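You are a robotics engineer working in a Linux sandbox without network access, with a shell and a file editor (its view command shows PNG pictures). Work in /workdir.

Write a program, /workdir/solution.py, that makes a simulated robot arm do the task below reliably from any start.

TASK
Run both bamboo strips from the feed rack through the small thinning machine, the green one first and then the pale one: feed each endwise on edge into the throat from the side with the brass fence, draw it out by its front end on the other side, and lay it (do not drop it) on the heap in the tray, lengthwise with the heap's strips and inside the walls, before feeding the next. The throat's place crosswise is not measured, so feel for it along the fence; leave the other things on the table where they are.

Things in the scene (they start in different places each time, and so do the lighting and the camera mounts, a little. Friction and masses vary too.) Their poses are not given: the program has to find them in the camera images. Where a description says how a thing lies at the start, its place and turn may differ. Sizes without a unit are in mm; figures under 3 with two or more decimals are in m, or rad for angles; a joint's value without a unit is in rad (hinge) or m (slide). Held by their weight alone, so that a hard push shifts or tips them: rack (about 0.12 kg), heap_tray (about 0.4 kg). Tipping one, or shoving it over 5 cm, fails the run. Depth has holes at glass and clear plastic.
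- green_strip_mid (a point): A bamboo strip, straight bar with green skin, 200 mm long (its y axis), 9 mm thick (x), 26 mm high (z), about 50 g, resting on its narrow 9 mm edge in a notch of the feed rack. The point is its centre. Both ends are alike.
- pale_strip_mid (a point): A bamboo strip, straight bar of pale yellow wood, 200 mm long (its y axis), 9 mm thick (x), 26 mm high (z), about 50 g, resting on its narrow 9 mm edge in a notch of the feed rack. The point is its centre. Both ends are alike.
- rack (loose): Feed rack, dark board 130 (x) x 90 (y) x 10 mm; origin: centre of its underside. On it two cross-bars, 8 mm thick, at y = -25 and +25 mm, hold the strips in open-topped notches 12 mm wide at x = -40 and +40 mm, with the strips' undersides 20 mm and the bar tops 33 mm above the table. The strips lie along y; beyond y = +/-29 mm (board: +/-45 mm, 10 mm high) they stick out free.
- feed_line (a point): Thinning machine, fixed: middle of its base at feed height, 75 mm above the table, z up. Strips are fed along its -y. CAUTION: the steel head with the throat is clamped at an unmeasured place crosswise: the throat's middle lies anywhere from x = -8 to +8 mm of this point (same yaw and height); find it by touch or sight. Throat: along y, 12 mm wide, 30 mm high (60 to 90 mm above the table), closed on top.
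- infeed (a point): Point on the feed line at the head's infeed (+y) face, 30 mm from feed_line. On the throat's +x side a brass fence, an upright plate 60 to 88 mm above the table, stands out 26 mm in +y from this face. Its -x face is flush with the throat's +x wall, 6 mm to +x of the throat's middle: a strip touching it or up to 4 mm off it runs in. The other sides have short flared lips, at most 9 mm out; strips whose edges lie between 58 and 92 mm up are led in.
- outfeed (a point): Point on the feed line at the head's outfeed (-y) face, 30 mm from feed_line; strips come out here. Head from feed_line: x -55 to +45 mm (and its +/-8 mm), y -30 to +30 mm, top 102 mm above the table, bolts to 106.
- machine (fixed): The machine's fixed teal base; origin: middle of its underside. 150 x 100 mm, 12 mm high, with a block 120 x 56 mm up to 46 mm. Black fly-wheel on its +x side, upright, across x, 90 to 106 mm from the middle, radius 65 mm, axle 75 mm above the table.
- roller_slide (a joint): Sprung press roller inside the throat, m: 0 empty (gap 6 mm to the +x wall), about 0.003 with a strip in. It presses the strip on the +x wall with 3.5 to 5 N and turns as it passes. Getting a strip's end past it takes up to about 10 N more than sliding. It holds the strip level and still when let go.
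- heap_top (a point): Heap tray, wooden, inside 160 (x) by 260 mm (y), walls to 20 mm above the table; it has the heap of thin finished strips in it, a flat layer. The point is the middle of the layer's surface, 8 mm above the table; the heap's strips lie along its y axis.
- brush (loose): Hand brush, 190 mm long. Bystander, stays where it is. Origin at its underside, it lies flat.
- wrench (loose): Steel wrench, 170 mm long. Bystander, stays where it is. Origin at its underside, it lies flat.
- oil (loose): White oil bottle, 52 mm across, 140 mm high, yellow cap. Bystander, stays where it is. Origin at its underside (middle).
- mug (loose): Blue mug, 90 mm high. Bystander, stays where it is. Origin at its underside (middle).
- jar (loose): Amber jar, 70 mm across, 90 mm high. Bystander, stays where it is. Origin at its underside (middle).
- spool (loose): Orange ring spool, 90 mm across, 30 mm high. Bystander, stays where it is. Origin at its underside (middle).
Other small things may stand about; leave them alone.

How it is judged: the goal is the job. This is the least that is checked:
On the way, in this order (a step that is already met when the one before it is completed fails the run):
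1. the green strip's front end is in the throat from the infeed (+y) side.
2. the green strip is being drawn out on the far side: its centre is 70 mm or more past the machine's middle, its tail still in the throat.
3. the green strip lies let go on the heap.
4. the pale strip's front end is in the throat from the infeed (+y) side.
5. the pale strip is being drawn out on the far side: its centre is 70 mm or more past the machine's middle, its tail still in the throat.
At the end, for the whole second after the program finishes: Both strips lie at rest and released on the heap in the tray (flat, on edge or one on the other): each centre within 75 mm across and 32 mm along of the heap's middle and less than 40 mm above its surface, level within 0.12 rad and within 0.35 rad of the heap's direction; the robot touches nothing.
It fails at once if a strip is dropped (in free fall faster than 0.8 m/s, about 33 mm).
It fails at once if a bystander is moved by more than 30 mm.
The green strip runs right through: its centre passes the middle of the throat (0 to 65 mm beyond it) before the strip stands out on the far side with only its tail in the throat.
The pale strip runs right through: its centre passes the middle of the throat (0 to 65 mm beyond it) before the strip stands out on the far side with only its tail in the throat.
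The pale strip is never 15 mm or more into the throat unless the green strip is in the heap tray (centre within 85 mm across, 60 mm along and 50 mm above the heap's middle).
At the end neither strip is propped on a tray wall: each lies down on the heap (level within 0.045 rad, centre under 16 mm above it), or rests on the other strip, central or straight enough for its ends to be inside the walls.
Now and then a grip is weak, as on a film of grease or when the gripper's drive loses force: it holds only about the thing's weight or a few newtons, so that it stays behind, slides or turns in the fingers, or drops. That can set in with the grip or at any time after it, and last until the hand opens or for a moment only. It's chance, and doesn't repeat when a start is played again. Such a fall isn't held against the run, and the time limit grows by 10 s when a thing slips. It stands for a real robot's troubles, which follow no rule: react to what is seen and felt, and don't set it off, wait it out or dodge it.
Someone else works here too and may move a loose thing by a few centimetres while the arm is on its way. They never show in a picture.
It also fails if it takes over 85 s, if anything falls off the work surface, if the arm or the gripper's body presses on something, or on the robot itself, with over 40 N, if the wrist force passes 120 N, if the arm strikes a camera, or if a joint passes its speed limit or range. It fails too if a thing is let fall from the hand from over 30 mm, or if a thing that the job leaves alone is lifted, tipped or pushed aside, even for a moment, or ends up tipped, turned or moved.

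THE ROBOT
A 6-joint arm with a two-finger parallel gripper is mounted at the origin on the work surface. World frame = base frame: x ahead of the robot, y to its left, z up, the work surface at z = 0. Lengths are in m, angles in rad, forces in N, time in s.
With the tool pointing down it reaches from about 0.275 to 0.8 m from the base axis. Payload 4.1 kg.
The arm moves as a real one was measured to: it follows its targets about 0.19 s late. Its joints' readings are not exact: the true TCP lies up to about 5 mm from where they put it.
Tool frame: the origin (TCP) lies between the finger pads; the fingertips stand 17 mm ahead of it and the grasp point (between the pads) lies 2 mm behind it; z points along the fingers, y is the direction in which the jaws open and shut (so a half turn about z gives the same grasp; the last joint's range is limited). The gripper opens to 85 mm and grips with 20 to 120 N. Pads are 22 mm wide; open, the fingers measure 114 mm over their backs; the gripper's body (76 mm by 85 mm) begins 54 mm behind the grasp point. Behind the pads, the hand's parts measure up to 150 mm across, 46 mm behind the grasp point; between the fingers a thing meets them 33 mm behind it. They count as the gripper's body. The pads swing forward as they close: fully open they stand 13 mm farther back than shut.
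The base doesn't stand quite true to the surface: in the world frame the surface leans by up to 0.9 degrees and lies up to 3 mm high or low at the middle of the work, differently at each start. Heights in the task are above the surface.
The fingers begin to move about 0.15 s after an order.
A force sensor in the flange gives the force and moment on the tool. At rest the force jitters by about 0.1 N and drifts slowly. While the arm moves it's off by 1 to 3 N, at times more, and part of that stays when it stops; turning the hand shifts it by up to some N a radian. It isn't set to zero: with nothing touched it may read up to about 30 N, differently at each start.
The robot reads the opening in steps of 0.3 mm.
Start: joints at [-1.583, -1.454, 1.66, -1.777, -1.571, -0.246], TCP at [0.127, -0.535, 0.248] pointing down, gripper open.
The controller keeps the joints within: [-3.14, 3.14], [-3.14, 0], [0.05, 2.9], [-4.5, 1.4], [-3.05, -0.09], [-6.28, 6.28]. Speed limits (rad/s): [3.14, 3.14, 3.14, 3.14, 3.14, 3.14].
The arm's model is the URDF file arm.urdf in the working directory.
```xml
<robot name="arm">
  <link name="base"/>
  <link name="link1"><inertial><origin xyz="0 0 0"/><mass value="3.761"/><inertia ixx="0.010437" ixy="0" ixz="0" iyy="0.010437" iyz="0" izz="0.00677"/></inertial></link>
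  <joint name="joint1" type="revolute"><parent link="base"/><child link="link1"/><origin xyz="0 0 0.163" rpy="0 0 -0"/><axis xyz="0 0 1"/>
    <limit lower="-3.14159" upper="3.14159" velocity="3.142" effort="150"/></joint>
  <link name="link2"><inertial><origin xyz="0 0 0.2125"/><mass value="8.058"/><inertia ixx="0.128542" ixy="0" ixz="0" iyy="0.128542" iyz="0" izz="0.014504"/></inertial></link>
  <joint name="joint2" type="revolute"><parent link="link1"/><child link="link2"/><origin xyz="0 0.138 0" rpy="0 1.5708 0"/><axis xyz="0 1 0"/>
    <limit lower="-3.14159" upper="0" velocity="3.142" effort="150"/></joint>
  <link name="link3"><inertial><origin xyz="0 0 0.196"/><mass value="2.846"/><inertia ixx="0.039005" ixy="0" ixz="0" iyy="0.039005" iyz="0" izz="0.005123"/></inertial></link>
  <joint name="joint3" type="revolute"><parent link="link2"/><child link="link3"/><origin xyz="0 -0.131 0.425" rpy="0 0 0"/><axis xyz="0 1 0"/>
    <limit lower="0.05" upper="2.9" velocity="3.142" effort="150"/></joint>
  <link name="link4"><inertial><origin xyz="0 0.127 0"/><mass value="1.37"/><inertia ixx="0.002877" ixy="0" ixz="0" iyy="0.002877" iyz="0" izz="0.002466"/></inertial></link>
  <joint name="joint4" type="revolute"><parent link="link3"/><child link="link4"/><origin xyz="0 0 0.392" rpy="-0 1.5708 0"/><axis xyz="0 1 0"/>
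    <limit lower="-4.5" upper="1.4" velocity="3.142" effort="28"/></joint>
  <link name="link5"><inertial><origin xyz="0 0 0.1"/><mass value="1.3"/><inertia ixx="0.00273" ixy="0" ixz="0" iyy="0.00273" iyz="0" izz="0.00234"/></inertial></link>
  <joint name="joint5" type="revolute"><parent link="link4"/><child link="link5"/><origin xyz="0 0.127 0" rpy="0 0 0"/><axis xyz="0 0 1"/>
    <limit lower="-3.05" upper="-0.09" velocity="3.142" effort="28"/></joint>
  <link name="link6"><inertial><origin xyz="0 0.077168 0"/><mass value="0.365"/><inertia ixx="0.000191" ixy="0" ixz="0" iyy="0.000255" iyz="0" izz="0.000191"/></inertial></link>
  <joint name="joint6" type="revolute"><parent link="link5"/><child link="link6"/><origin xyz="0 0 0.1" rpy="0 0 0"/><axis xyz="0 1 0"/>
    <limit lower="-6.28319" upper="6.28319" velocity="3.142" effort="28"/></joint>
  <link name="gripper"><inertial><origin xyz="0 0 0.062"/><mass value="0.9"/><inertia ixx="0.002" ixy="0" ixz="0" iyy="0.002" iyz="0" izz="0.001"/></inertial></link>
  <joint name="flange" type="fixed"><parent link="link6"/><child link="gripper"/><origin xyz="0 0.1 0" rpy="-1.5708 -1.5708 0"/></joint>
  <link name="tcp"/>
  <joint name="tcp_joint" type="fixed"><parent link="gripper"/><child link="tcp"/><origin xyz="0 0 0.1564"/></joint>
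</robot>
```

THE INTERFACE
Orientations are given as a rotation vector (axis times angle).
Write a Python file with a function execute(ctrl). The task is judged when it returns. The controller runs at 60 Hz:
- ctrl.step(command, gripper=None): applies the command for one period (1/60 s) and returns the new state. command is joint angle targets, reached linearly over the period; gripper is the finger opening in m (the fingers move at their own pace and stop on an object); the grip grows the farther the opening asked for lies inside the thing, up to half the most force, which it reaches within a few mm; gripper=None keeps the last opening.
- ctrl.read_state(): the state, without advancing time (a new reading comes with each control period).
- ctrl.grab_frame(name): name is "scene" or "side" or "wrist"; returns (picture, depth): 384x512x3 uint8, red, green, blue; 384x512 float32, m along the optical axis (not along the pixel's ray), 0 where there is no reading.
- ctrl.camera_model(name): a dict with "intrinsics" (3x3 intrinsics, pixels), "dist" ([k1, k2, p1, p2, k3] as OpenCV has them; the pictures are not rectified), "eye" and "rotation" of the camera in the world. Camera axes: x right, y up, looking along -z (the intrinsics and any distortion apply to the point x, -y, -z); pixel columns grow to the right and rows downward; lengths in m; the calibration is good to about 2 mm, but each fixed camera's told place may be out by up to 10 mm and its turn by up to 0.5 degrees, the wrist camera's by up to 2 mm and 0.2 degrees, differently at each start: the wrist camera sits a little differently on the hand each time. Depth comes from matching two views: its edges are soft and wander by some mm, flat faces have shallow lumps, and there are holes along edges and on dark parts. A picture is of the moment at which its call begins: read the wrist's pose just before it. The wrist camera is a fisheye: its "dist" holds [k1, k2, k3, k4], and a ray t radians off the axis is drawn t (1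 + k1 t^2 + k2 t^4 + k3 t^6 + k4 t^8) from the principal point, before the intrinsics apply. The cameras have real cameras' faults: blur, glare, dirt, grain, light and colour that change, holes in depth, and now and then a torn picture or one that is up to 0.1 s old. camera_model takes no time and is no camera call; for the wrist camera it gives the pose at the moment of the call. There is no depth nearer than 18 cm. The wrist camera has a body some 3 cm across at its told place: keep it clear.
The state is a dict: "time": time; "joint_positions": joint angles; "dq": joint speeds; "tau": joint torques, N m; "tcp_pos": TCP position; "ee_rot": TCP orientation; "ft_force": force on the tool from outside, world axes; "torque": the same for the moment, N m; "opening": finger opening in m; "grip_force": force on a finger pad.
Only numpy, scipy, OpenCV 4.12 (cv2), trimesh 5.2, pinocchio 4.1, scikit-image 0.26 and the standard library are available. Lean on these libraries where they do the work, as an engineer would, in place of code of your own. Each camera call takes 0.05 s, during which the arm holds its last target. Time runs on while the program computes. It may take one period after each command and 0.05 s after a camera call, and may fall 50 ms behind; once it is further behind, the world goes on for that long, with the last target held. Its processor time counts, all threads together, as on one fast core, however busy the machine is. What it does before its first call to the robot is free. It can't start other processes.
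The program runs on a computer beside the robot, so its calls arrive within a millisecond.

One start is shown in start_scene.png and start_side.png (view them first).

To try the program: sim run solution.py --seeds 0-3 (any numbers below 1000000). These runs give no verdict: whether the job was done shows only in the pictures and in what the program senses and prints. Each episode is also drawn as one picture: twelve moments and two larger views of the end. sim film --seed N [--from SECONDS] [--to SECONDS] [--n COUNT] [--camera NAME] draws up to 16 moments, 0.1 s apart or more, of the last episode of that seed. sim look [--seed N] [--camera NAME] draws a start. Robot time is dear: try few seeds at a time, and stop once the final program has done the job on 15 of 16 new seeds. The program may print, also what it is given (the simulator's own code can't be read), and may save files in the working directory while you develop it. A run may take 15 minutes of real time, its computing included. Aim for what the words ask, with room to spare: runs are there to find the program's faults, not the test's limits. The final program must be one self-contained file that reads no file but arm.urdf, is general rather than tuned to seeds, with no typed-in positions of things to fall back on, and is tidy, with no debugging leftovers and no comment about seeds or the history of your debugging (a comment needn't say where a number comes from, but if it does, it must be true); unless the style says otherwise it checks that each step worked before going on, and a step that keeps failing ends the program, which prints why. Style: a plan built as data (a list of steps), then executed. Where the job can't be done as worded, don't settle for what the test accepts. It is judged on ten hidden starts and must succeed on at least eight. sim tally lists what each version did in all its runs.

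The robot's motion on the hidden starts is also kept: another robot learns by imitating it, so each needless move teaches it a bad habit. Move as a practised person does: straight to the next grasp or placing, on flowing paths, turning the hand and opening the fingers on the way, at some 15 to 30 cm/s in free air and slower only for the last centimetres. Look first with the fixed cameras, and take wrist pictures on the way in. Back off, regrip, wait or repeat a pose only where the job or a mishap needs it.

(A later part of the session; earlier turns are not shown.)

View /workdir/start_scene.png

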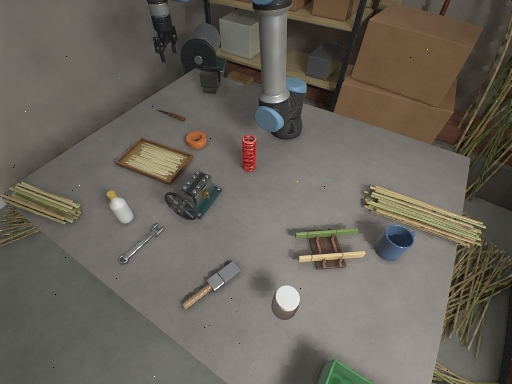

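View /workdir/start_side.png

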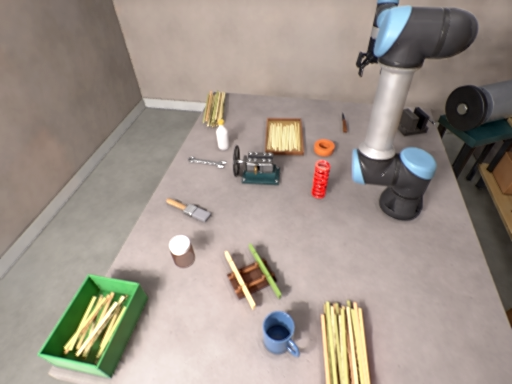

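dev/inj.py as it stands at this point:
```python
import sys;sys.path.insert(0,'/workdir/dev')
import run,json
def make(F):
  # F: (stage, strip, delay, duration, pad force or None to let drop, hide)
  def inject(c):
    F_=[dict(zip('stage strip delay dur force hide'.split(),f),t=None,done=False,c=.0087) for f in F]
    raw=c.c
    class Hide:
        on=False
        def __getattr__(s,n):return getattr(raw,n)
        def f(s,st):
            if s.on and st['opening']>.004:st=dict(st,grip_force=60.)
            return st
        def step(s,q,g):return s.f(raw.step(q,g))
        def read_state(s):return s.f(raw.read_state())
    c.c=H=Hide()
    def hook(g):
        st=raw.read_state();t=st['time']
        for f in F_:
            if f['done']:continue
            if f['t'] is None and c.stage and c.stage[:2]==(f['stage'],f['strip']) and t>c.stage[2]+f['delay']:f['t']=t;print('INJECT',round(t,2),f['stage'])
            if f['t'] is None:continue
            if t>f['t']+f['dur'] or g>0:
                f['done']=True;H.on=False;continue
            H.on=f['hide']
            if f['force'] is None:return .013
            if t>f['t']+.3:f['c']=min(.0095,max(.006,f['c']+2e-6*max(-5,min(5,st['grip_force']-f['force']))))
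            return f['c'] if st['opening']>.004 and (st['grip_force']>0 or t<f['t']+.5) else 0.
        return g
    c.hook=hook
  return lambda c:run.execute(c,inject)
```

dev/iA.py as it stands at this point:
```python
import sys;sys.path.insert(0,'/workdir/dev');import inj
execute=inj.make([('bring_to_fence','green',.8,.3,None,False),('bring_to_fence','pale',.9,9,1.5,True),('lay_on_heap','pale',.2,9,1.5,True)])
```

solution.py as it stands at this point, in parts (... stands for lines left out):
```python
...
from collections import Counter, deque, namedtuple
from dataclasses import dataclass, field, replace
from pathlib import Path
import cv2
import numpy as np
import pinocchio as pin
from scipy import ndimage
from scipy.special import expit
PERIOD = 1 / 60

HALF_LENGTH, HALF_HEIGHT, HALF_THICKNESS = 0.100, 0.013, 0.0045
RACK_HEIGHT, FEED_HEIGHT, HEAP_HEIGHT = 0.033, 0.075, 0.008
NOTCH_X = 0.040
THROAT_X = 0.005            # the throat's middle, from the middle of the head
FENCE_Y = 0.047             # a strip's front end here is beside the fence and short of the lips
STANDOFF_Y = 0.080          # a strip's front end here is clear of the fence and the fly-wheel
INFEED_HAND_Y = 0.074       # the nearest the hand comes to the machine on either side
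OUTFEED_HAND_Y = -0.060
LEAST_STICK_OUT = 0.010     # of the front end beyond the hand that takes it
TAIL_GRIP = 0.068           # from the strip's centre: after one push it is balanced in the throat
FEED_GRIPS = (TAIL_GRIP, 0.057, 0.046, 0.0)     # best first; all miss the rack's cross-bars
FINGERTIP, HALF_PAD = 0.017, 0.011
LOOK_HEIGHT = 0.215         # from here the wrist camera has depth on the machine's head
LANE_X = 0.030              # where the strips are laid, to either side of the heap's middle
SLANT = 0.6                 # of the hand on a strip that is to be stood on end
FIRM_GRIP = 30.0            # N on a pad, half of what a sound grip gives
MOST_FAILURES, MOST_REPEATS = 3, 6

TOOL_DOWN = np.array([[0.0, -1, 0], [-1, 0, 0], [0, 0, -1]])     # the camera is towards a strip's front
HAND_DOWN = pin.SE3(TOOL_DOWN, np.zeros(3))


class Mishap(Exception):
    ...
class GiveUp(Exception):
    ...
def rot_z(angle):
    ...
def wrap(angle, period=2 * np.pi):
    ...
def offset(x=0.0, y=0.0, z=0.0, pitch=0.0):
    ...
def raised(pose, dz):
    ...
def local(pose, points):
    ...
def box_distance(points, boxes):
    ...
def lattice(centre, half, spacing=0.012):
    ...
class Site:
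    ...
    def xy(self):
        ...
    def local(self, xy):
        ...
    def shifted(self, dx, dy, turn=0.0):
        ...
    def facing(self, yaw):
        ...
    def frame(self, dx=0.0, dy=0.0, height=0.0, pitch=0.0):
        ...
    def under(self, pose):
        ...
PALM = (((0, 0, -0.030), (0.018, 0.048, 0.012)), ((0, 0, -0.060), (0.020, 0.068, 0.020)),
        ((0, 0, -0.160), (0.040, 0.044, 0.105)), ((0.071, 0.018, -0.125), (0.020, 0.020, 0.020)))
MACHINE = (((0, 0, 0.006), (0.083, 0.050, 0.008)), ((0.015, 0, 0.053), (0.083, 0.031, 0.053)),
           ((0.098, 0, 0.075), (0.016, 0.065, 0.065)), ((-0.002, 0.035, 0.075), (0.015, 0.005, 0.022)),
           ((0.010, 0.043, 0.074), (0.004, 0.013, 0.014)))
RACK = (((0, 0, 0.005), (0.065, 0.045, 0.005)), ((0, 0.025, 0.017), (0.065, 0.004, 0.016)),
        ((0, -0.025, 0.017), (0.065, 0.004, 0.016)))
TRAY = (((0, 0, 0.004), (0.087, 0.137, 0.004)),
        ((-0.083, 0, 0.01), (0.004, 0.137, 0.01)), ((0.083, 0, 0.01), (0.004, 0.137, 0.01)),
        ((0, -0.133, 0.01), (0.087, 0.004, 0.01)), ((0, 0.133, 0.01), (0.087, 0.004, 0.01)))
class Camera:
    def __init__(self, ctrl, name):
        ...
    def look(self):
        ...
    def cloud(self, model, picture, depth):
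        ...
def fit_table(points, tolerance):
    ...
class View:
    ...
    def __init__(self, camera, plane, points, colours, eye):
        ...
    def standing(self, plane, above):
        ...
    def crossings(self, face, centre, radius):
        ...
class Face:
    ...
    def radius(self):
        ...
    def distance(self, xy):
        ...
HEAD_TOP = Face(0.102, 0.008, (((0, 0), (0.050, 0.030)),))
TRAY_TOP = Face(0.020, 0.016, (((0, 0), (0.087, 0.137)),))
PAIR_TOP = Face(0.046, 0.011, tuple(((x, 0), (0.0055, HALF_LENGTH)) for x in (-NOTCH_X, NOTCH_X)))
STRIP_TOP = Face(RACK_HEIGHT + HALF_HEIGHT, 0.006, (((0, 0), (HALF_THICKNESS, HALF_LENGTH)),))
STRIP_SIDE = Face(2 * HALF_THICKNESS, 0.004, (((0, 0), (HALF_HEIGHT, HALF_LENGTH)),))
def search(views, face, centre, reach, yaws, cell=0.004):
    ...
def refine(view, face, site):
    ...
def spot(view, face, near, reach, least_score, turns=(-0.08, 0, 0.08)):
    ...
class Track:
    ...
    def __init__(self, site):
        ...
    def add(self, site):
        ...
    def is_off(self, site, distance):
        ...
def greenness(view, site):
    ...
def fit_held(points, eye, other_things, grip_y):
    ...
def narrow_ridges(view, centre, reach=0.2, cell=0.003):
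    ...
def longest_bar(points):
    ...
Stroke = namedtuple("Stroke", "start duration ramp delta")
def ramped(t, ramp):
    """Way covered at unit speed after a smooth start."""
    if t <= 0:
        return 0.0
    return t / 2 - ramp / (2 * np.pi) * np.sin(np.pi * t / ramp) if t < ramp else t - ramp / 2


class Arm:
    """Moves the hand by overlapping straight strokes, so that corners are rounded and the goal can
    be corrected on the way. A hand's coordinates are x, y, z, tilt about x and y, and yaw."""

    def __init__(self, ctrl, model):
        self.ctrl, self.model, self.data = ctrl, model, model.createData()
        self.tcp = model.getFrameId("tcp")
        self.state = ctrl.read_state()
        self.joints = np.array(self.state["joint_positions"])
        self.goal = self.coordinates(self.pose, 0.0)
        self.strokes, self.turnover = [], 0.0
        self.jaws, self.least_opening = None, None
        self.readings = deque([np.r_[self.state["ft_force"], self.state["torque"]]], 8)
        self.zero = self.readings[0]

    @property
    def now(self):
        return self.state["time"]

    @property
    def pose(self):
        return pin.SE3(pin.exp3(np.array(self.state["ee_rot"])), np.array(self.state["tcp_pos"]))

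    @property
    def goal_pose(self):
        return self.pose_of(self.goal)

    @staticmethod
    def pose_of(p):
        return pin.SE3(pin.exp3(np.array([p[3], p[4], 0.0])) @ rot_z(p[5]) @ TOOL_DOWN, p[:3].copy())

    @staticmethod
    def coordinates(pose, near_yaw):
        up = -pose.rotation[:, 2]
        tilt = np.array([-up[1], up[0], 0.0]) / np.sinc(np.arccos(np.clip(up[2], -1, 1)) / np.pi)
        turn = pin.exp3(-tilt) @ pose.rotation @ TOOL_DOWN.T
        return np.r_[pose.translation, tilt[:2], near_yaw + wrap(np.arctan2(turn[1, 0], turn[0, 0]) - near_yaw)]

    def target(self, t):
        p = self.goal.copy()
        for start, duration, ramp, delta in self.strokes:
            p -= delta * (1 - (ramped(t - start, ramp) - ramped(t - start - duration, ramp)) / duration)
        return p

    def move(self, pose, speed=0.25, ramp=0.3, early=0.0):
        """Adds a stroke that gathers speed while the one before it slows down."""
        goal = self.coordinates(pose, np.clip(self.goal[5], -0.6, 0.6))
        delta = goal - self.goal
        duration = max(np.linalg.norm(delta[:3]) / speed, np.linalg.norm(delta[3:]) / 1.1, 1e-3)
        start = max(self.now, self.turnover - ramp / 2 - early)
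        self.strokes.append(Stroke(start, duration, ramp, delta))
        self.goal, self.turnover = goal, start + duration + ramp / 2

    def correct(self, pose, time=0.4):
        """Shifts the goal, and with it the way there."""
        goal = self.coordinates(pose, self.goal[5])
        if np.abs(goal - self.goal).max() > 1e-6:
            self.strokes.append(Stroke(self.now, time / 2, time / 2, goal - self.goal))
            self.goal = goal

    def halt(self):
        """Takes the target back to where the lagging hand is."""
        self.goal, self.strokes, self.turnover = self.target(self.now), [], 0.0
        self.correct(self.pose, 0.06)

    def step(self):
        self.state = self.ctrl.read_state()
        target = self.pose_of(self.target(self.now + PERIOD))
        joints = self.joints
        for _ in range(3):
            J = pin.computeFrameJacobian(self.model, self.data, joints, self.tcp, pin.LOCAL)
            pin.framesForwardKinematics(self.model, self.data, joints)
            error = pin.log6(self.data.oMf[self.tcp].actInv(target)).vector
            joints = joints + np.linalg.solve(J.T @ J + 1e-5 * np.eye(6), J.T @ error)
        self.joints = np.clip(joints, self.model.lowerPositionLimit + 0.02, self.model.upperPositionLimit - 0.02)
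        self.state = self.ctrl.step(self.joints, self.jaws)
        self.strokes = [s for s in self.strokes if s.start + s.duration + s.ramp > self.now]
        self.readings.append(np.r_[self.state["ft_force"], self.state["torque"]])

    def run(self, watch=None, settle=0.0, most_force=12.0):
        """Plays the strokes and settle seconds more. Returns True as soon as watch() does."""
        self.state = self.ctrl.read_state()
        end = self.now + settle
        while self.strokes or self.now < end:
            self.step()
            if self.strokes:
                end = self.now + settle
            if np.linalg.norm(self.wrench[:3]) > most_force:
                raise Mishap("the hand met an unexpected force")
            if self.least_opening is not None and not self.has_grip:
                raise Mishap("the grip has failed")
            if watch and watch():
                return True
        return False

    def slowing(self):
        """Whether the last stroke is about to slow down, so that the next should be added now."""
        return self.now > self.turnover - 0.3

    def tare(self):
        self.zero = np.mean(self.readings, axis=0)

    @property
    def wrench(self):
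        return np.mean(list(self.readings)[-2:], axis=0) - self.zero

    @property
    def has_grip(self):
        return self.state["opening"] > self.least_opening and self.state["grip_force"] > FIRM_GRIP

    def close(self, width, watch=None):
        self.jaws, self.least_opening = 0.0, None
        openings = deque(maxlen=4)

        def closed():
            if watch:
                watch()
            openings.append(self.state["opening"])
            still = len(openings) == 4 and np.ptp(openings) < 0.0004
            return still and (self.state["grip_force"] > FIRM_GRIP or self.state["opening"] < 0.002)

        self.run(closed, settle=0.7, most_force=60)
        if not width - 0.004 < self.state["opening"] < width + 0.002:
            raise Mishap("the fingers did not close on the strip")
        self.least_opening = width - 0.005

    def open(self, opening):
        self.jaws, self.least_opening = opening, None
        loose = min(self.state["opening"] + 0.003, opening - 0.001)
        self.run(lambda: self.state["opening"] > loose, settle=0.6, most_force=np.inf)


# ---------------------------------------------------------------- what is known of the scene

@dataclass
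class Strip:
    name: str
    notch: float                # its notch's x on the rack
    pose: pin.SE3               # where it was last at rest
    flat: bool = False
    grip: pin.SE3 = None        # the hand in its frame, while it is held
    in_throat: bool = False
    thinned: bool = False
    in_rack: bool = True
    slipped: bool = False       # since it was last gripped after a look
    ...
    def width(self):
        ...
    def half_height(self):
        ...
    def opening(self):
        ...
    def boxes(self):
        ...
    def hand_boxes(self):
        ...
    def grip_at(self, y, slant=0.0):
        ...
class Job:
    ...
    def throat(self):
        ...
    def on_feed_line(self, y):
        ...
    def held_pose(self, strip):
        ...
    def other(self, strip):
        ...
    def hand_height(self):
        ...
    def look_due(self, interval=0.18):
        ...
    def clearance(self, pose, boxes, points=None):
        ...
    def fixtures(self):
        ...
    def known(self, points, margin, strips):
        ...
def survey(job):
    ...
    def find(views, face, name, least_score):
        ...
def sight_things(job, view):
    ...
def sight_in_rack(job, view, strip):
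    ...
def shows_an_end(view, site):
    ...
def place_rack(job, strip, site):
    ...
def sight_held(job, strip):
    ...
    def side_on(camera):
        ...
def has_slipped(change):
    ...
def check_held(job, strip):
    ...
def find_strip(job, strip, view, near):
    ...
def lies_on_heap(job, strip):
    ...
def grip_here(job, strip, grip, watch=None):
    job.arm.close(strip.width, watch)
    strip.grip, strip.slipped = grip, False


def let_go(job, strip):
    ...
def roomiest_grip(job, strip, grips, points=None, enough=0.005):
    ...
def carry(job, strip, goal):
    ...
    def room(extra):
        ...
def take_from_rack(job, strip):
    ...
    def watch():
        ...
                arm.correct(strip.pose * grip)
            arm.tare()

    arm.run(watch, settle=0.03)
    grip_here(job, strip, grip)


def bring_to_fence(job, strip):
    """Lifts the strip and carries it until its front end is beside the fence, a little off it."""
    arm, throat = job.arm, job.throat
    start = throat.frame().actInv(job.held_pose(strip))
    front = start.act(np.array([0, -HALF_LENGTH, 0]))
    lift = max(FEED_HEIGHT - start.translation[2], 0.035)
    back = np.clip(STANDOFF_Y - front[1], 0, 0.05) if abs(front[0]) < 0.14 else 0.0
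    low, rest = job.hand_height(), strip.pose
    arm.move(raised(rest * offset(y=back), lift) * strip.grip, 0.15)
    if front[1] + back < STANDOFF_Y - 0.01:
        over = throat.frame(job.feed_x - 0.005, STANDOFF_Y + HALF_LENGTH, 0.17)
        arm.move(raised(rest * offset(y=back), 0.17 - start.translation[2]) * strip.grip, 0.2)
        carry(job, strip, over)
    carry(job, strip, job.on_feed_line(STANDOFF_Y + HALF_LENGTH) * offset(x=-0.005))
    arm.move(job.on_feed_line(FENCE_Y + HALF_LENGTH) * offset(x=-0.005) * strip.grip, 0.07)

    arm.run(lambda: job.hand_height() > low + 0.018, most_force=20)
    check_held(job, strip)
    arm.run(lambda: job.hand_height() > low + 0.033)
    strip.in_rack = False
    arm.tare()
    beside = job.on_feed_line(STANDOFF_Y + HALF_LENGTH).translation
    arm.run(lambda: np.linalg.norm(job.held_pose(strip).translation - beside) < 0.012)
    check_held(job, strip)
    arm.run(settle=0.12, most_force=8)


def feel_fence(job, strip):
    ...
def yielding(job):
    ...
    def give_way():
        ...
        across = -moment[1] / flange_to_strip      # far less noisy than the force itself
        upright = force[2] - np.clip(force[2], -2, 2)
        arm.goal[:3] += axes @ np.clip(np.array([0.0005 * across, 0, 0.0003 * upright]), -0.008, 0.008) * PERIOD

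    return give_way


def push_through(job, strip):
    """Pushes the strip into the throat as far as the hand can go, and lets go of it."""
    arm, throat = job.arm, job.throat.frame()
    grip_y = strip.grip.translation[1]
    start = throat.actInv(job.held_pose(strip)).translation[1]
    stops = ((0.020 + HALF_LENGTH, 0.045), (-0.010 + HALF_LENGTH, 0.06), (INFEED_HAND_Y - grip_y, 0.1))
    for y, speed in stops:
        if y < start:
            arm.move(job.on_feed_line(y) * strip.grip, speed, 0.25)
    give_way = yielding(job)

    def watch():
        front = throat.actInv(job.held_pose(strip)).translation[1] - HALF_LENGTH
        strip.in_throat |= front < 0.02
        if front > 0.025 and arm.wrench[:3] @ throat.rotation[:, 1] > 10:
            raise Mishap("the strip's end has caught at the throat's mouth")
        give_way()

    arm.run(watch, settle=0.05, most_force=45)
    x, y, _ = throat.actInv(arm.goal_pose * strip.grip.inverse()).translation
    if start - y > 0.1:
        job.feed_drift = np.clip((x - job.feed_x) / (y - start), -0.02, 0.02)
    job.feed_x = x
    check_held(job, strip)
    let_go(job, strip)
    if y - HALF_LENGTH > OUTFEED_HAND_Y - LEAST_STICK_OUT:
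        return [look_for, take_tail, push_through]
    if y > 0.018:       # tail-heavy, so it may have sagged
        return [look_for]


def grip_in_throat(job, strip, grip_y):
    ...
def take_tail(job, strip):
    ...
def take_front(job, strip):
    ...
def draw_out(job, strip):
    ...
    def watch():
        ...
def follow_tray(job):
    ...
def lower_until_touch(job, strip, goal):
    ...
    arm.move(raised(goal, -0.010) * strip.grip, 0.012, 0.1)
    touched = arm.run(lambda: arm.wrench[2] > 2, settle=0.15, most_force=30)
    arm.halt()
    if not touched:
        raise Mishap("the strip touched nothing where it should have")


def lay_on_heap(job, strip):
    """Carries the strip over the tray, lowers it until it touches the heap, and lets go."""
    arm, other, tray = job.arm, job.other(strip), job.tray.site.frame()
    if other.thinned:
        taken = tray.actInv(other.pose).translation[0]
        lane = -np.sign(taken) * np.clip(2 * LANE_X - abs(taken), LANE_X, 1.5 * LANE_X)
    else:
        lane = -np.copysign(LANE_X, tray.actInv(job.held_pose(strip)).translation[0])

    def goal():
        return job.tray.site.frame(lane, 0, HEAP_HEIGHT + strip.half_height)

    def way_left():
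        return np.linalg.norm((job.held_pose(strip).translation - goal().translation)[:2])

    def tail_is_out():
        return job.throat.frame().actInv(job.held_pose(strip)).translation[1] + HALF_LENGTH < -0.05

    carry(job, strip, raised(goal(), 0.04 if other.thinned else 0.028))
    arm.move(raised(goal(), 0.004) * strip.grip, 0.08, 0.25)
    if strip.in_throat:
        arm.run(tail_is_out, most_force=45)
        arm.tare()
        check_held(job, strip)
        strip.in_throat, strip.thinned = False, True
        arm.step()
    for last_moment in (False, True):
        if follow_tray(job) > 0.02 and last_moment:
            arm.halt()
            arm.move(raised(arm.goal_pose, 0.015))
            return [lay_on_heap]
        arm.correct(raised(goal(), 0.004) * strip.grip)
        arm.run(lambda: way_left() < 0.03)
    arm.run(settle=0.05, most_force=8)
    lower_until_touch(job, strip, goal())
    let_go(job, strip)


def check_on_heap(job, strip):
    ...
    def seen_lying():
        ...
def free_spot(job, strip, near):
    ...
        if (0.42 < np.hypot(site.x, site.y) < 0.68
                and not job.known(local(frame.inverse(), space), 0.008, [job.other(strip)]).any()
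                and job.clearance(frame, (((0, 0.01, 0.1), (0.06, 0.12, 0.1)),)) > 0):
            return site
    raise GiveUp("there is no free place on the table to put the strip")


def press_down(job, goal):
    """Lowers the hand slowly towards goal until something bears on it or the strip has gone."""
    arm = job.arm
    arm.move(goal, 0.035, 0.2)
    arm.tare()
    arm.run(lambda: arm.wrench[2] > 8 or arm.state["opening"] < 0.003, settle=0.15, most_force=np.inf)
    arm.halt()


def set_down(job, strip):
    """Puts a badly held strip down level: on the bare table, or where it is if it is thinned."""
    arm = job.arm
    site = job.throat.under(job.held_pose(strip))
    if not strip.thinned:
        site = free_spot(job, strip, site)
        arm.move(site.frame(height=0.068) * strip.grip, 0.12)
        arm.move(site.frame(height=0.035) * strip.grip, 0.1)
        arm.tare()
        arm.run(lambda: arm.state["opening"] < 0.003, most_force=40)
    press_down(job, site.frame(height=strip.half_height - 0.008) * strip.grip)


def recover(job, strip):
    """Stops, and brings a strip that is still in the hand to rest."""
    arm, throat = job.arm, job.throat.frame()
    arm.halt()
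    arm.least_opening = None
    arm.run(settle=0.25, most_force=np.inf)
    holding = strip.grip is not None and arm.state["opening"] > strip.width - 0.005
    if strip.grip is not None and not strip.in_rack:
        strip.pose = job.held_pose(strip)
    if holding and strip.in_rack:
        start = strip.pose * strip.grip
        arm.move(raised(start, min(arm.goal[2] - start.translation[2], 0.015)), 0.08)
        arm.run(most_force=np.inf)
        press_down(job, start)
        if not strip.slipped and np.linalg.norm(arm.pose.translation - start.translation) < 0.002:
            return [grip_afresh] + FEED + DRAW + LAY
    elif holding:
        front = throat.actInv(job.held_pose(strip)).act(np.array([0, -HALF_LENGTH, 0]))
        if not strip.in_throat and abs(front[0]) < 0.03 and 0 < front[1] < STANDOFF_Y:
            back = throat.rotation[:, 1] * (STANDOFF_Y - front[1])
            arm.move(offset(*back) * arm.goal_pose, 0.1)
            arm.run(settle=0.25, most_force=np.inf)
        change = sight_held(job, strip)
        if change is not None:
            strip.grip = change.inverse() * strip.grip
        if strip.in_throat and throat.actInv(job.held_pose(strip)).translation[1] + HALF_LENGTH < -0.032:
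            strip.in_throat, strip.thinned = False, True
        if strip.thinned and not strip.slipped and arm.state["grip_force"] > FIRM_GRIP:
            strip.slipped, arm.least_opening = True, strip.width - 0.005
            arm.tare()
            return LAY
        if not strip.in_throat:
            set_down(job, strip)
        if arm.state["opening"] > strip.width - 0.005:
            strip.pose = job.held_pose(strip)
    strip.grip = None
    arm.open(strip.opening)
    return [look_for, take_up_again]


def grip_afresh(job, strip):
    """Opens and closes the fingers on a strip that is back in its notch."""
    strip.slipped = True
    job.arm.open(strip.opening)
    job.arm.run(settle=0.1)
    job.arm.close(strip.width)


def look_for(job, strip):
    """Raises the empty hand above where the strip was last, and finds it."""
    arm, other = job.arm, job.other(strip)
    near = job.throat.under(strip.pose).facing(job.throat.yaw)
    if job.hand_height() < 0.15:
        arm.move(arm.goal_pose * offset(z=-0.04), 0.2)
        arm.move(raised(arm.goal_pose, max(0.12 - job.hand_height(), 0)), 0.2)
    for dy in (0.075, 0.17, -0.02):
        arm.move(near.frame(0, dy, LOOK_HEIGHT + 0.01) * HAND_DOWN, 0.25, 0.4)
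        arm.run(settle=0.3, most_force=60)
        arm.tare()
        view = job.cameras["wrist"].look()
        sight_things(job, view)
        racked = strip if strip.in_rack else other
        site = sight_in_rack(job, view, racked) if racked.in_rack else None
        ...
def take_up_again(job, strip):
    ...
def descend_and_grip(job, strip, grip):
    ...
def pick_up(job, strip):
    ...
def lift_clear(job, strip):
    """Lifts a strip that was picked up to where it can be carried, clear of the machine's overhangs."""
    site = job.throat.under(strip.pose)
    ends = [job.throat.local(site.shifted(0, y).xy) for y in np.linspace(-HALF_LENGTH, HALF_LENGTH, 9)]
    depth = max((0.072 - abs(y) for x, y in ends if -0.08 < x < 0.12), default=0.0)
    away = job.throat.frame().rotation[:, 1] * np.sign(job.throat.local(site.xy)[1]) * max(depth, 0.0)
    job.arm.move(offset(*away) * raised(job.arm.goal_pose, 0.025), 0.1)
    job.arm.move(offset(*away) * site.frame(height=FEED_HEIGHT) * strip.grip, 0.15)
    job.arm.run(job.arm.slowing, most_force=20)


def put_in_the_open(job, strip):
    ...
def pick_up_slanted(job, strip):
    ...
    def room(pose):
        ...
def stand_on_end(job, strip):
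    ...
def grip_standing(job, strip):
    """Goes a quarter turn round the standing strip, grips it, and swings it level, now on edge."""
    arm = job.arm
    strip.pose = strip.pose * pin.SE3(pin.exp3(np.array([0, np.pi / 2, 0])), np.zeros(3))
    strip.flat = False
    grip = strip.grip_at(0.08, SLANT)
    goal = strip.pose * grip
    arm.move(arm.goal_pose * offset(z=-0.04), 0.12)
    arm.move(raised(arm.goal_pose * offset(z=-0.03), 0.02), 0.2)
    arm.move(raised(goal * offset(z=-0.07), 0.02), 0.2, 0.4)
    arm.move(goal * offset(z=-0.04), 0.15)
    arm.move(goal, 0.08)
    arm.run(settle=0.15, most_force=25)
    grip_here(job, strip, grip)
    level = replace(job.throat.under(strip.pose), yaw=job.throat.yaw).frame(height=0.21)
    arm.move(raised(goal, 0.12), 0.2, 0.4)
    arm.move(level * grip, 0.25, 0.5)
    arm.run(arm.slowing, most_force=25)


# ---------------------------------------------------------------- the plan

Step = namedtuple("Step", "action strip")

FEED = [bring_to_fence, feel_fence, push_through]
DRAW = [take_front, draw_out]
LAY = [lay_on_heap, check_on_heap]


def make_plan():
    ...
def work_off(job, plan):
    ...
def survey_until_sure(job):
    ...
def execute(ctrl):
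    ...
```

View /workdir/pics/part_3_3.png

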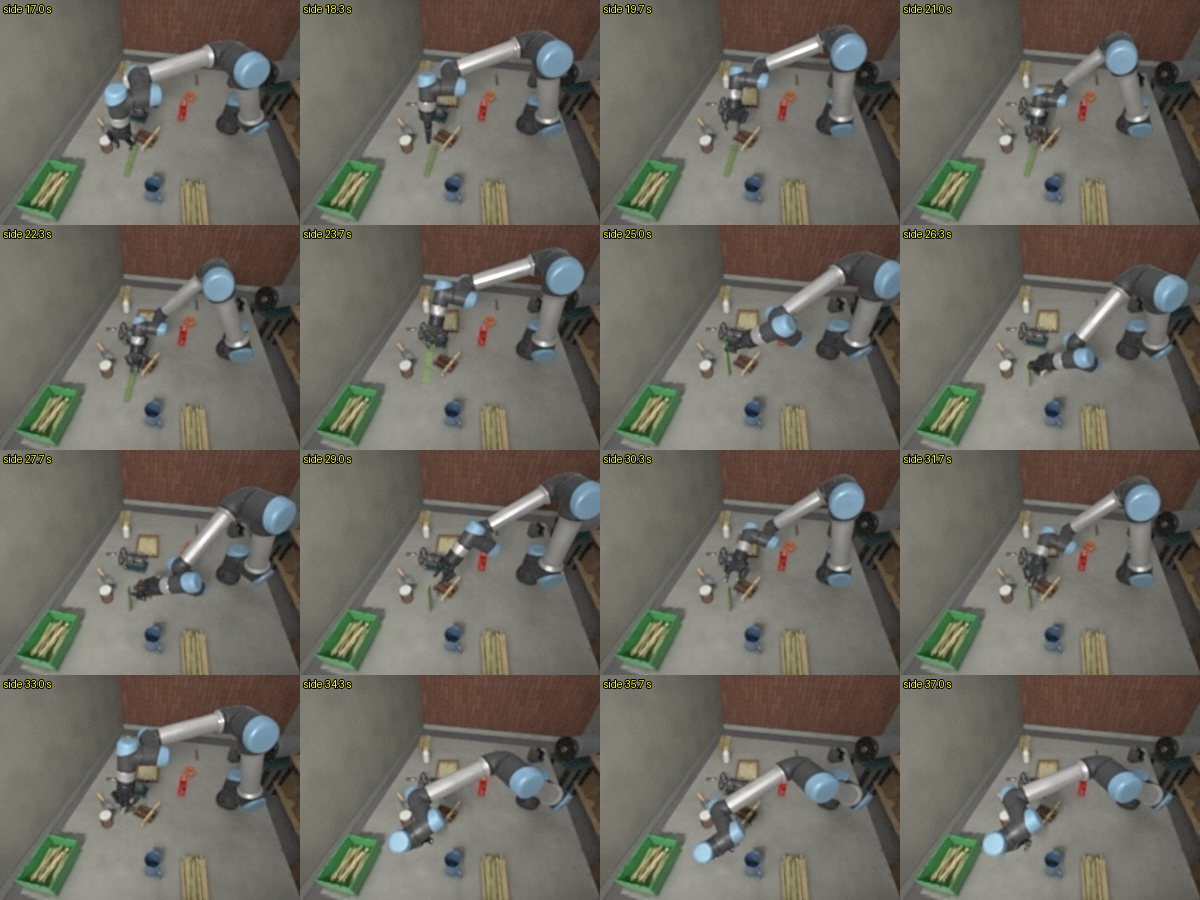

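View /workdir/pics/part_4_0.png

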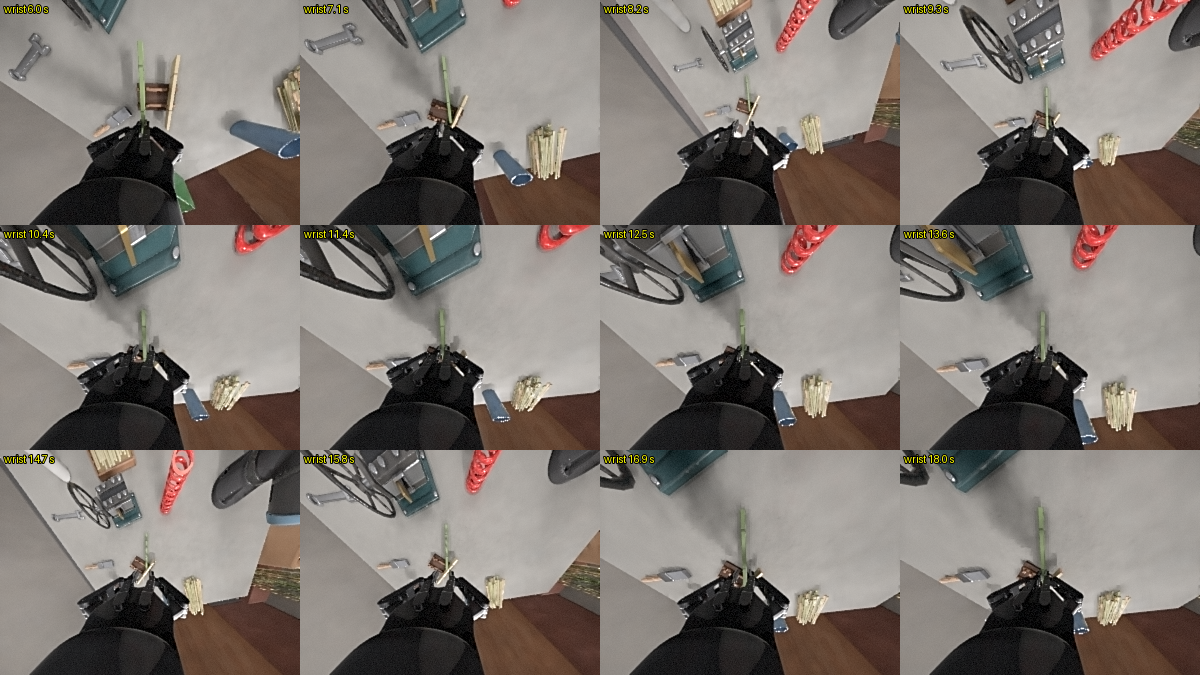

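```bash
cd /workdir; python - <<'E'
s=open('solution.py').read()
def rep(a,b):
    global s
    assert s.count(a)==1,a
    s=s.replace(a,b)
def between(a,b,new):
    global s
    i=s.index(a);j=s.index(b,i);s=s[:i]+new+s[j:]
rep("MOST_FAILURES, MOST_REPEATS = 3, 6","MOST_FAILURES, MOST_REPEATS = 5, 8")
rep("delta[3:]) / 1.1","delta[3:]) / 1.4")
rep("< 0.76\n","< 0.785\n")
rep('''    def halt(self):
        """Takes the target back to where the lagging hand is."""
        self.goal, self.strokes, self.turnover = self.target(self.now), [], 0.0
        self.correct(self.pose, 0.06)''','''    def halt(self, coast=0.0):
        """Takes the target back to the lagging hand, all but the share coast of the way."""
        self.goal, self.strokes, self.turnover = self.target(self.now), [], 0.0
        self.correct(pin.SE3.Interpolate(self.pose, self.goal_pose, coast), 0.06)''')
rep("""    slipped: bool = False ""","""    lifted: bool = False        # clear of where it lay when it was gripped
    slipped: bool = False """)
rep("strip.grip, strip.slipped = grip, False","strip.grip, strip.lifted, strip.slipped = grip, strip.in_throat, False")
rep("    strip.in_rack = False\n    arm.tare()","    strip.in_rack, strip.lifted = False, True\n    arm.tare()")
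rep("    job.arm.run(job.arm.slowing, most_force=20)\n","    job.arm.run(job.arm.slowing, most_force=20)\n    strip.in_rack, strip.lifted = False, True\n")
rep("    level = replace(job.throat.under","    strip.lifted = True\n    level = replace(job.throat.under")
between("    start = throat.frame().actInv(job.held_pose(strip))\n    front","    arm.run(lambda: job.hand_height() > low + 0.018",'''    site, low = throat.under(strip.pose), job.hand_height()
    height = max(FEED_HEIGHT, local(throat.frame(), strip.pose.translation)[2] + 0.035)
    across, ahead = throat.local(site.shifted(0, -HALF_LENGTH).xy)
    short = STANDOFF_Y - ahead if abs(across) < 0.14 or ahead < 0.03 else 0.0
    back = np.clip(short, 0, 0.05)
    beside = job.on_feed_line(STANDOFF_Y + HALF_LENGTH) * offset(x=-FEEL_GAP)
    arm.move(site.frame(0, back, height) * strip.grip, 0.15)
    if short - back > 0.01:     # the way leads over the machine
        arm.move(site.frame(0, back, 0.17) * strip.grip, 0.2)
        carry(job, strip, raised(beside, 0.17 - FEED_HEIGHT))
    carry(job, strip, beside)
    arm.move(beside * offset(y=FENCE_Y - STANDOFF_Y) * strip.grip, 0.07)

''')
rep("""    beside = job.on_feed_line(STANDOFF_Y + HALF_LENGTH).translation
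    arm.run(lambda: np.linalg.norm(job.held_pose(strip).translation - beside) < 0.012)""","""    arm.run(lambda: np.linalg.norm(job.held_pose(strip).translation - beside.translation) < 0.012)""")
rep("INFEED_HAND_Y = 0.074 ","FEEL_GAP = 0.005            # it comes in this far to the side of where it is expected to run\nINFEED_HAND_Y = 0.074 ")
between("def press_down","def grip_afresh",'''def press_down(job, goal):
    """Lowers the hand slowly towards goal until something bears on it or the strip has gone."""
    arm = job.arm
    arm.move(goal, 0.03, 0.2)
    arm.run(lambda: arm.wrench[2] > 8 or arm.state["opening"] < 0.003, settle=0.15, most_force=np.inf)
    arm.halt()


def put_back(job, strip):
    """Returns a strip that has hardly been lifted to where it lay. Returns whether the hand got there."""
    arm, start = job.arm, strip.pose * strip.grip
    arm.move(raised(start, np.clip(arm.goal[2] - start.translation[2], 0, 0.015)), 0.08)
    arm.run(most_force=np.inf)
    press_down(job, start)
    return np.linalg.norm(arm.pose.translation - start.translation) < 0.002


def set_down(job, strip):
    """Puts a badly held strip down level. It is taken to a free place only if it can be held level,
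    for a drooping end would drag things along."""
    arm = job.arm
    site = job.throat.under(job.held_pose(strip))
    if not strip.thinned and arm.state["grip_force"] > FIRM_GRIP:
        arm.move(site.frame(height=FEED_HEIGHT) * strip.grip, 0.12)
        arm.run(settle=0.2, most_force=40)
        arm.tare()
        change = sight_held(job, strip)
        if change is not None and not has_slipped(change):
            site = free_spot(job, strip, site)
            carry(job, strip, site.frame(height=FEED_HEIGHT))
            arm.move(site.frame(height=0.035) * strip.grip, 0.1)
            arm.run(lambda: arm.state["opening"] < 0.003, most_force=40)
    press_down(job, site.frame(height=strip.half_height - 0.008) * strip.grip)


def back_off_fence(job, strip):
    throat = job.throat.frame()
    x, y, _ = local(throat, job.held_pose(strip).act(np.array([0, -HALF_LENGTH, 0])))
    if abs(x) < 0.03 and 0 < y < STANDOFF_Y:
        job.arm.move(offset(*throat.rotation[:, 1] * (STANDOFF_Y - y)) * job.arm.goal_pose, 0.1)
        job.arm.run(settle=0.2, most_force=np.inf)


def recover(job, strip):
    """Stops, and brings a strip that is still in the hand to rest."""
    arm = job.arm

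    def holding():
        return strip.grip is not None and arm.state["opening"] > strip.width - 0.005

    arm.halt(coast=0.3 if np.linalg.norm(arm.wrench[:3]) < 6 else 0.0)
    arm.least_opening = None
    arm.run(settle=0.2, most_force=np.inf)
    if strip.grip is not None and strip.lifted:
        strip.pose = job.held_pose(strip)
    if holding() and not strip.lifted:
        if put_back(job, strip) and holding() and not (strip.slipped or strip.thinned or strip.flat):
            return [grip_afresh] + FEED + DRAW + LAY
    elif holding():
        if not strip.in_throat:
            back_off_fence(job, strip)
        change = sight_held(job, strip)
        if change is not None:
            strip.grip = change.inverse() * strip.grip
        if strip.in_throat and local(job.throat.frame(), job.held_pose(strip).translation)[1] + HALF_LENGTH < -0.032:
            strip.in_throat, strip.thinned = False, True
        if strip.thinned and not strip.slipped and arm.state["grip_force"] > FIRM_GRIP:
            strip.slipped, arm.least_opening = True, strip.width - 0.005
            arm.tare()
            return LAY
        if not strip.in_throat:
            set_down(job, strip)
        if holding():
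            strip.pose = job.held_pose(strip)
    strip.grip = None
    arm.open(strip.opening)
    return [look_for, take_up_again]


''')
rep("a strip that is back in its notch","a strip that is back where it lay")
open('solution.py','w').write(s)
E
cat > dev/iA.py <<'E'
import sys;sys.path.insert(0,'/workdir/dev');import inj
execute=inj.make([('bring_to_fence','green',0.,9,1.,True),('push_through','green',.5,9,1.5,True),('lay_on_heap','green',.2,9,1.,False),('bring_to_fence','pale',.7,9,1.,False),('draw_out','pale',.3,9,1.,True)])
E
sim run dev/iA.py --seeds 11,0 --film
```

```text
seed 11: stopped at 81.19 s: the arm or the gripper's body pressed on something with over 40 N (arm wrist1 on table_c0) (81.19 s, 0.1 s of it while the program computed)
  peaks (forces smoothed over 0.04 s; joint_speed as a share of its limit): {'wrist_N': 27.61, 'joint_speed': 0.71}
  printed:
    survey head(437.3 6.7 4.7) rack(432.8 197.4 -35.3) tray(381.5 -233.0 -3.6) green-0.04 |0.2 take_from_rack (409.9 229.8 -35.5) (409.9 229.0 -35.6) (409.9 228.3 -36.0) (410.9 229.6 -35.6) (410.9 229.4 -35.8) head(445.7 11.5 2.9) n4 tray(390.6 -228.6 -3.0) n5 s68
    INJECT 5.43 bring_to_fence
    |5.4 bring_to_fence held:[ 0.  -4.  -1.9] p1.5 y-0.0 held:[ 0.  -2.  -1.8] p1.5 y-0.0 |7.1 feel_fence x0.7 d0.000 |7.9 push_through held:[  0. 122.   0.] p0.0 y-0.0 held:[  0. 126.   0.] p0.0 y-0.0
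    10.2 s, push_through (green strip): the strip has slipped in the fingers
    |10.2 recover held:[  0.  128.    1.6] p1.5 y-0.0 |10.7 look_for (473.8 182.2 -33.7) find:True flat1 [411.6 177.   19.9] p10.5 y-52.4 |12.3 take_up_again ['pick_up_slanted']
    |12.3 pick_up_slanted |12.3 pick_up |15.2 lift_clear |15.6 put_in_the_open touch:1.2 |18.2 look_for (475.6 182.7 -34.0) find:True flat1 [335.8 274.8   0. ] p0.5 y-52.0 |20.1 take_up_again ['pick_up_slanted']
    |20.1 pick_up_slanted |22.8 lift_clear |23.2 stand_on_end touch:5.2 |27.1 grip_standing |32.6 put_in_the_open touch:3.2 |35.4 look_for (473.3 181.2 -33.9) find:True flat0 [483.5 377.9   9.7] p-0.2 y2.7 |37.2 take_up_again ['pick_up', 'bring_to_fence']
    INJECT 42.98 push_through
    INJECT 48.2 lay_on_heap
    |37.2 pick_up |39.6 bring_to_fence held:[0. 0. 0.] p0.0 y-0.0 held:[ 0. -2.  0.] p0.0 y-0.0 |41.8 feel_fence x-1.6 d0.007 |42.5 push_through held:[ 0. -2.  0.] p0.0 y-0.0 x-2.1 d0.004 |44.9 take_front |46.9 draw_out |48.0 lay_on_heap
    48.4 s, lay_on_heap (green strip): the grip has failed
    |48.4 recover held:[ 0.  -9.6  0. ] p0.0 y-0.0 |49.8 look_for - find:True flat0 [ 449.1 -152.9   27.5] p4.2 y2.0 |51.6 take_up_again ['pick_up', 'lift_clear']
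    |51.6 pick_up |54.0 lift_clear
    54.2 s, lift_clear (green strip): the grip has failed
    |54.2 recover |55.4 look_for - find:True flat0 [ 450.9 -153.2   28.2] p4.0 y1.8 |56.9 take_up_again ['pick_up', 'lift_clear']
    |56.9 pick_up |59.4 lift_clear |59.6 lay_on_heap   touch:0.2 |61.6 check_on_heap [-28.   -8.8  20.8] p-0.2 y-0.3
    |62.3 take_from_rack - (472.9 180.1 -33.9) (473.2 179.5 -33.6) (473.3 179.6 -34.1) (474.3 180.5 -33.8) head(445.3 11.3 2.6) n5 tray(389.9 -227.7 -3.2) n5 s68
    |65.8 bring_to_fence
    66.1 s, bring_to_fence (pale strip): the grip has failed
    INJECT 68.5 bring_to_fence
    |66.1 recover |67.1 grip_afresh |67.8 bring_to_fence held:[ 0. -6.  0.] p0.0 y-0.0
    68.7 s, bring_to_fence (pale strip): the grip has failed
    |68.7 recover held:[ 0.  -1.9 -3.7] p3.0 y-0.0 |71.7 look_for find:True flat1 [435.9 200.1  21.6] p0.1 y-19.9 |73.3 take_up_again ['pick_up_slanted']
    |73.3 pick_up_slanted |76.0 lift_clear |76.3 stand_on_end
    78.6 s, stand_on_end (pale strip): the grip has failed
seed 0: stopped at 85.00 s: out of time (85.0 s, 0.12 s of it while the program computed)
  peaks (forces smoothed over 0.04 s; joint_speed as a share of its limit): {'wrist_N': 19.38, 'joint_speed': 0.67}
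  printed:
    survey head(500.5 -48.7 5.9) rack(587.6 225.4 -42.8) tray(478.7 -326.8 3.0) green+0.04 |0.2 take_from_rack - - (630.0 199.5 -42.2) (628.3 196.9 -42.1) (628.4 197.8 -41.6) - head(512.1 -50.6 5.6) n4 tray(494.2 -328.9 3.0) n5 s68
    INJECT 5.64 bring_to_fence
    |5.6 bring_to_fence held:[ 0. -4.  0.] p0.0 y-0.0
    7.0 s, bring_to_fence (green strip): the grip has failed
    |7.0 recover |7.5 look_for - find:True flat1 [543.1 134.2  22.7] p7.2 y-25.8 |8.8 take_up_again ['pick_up_slanted']
    |8.8 pick_up_slanted |8.8 pick_up |11.4 lift_clear |11.8 put_in_the_open touch:2.4 |14.1 look_for - find:True flat1 [455.4 174.6  10.8] p0.6 y-25.6 |15.9 take_up_again ['pick_up_slanted']
    |15.9 pick_up_slanted
    20.5 s, pick_up_slanted (green strip): the fingers did not close on the strip
    |20.5 recover |20.9 look_for - find:True flat1 [457.7 175.1  10.8] p0.6 y-24.3 |24.6 take_up_again ['pick_up_slanted']
    |24.6 pick_up_slanted
    29.2 s, pick_up_slanted (green strip): the fingers did not close on the strip
    |29.2 recover |29.6 look_for - find:True flat1 [459.8 175.5  10.7] p0.5 y-22.9 |33.3 take_up_again ['pick_up_slanted']
    |33.3 pick_up_slanted
    37.8 s, pick_up_slanted (green strip): the fingers did not close on the strip
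    |37.8 recover |38.3 look_for - find:True flat1 [461.2 174.5  10.7] p0.8 y-21.5 |41.9 take_up_again ['pick_up_slanted']
    |41.9 pick_up_slanted |46.5 lift_clear |46.9 stand_on_end touch:1.1 |51.4 grip_standing |56.8 put_in_the_open touch:-2.6 |59.7 look_for (569.6 254.4 -43.7) find:True flat0 [464.6 174.7  19.2] p0.6 y5.8 |61.5 take_up_again ['pick_up', 'bring_to_fence']
    INJECT 66.67 push_through
    INJECT 71.89 lay_on_heap
    |61.5 pick_up |64.0 bring_to_fence held:[0.  0.  1.8] p-1.5 y-0.0 held:[ 0.  -2.   1.8] p-1.5 y-0.0 |65.5 feel_fence x-1.5 d0.000 |66.2 push_through held:[ 0. -4.  0.] p0.0 y-0.0 x-2.2 d0.005 |68.6 take_front |70.6 draw_out |71.7 lay_on_heap
    72.1 s, lay_on_heap (green strip): the grip has failed
    |72.1 recover held:[ 0.  -9.7  0. ] p0.0 y-0.0 |73.5 look_for - find:True flat0 [ 526.8 -217.7   34.3] p6.1 y5.2 |75.3 take_up_again ['pick_up', 'lift_clear']
    |75.3 pick_up |77.9 lift_clear |78.1 lay_on_heap   touch:0.0 |80.2 check_on_heap [-27.1   1.   20.7] p-0.1 y0.3
seed 0 drawn, picture: /workdir/pics/film_35_0.png
seed 11 drawn, picture: /workdir/pics/film_35_11.png
2 run
```

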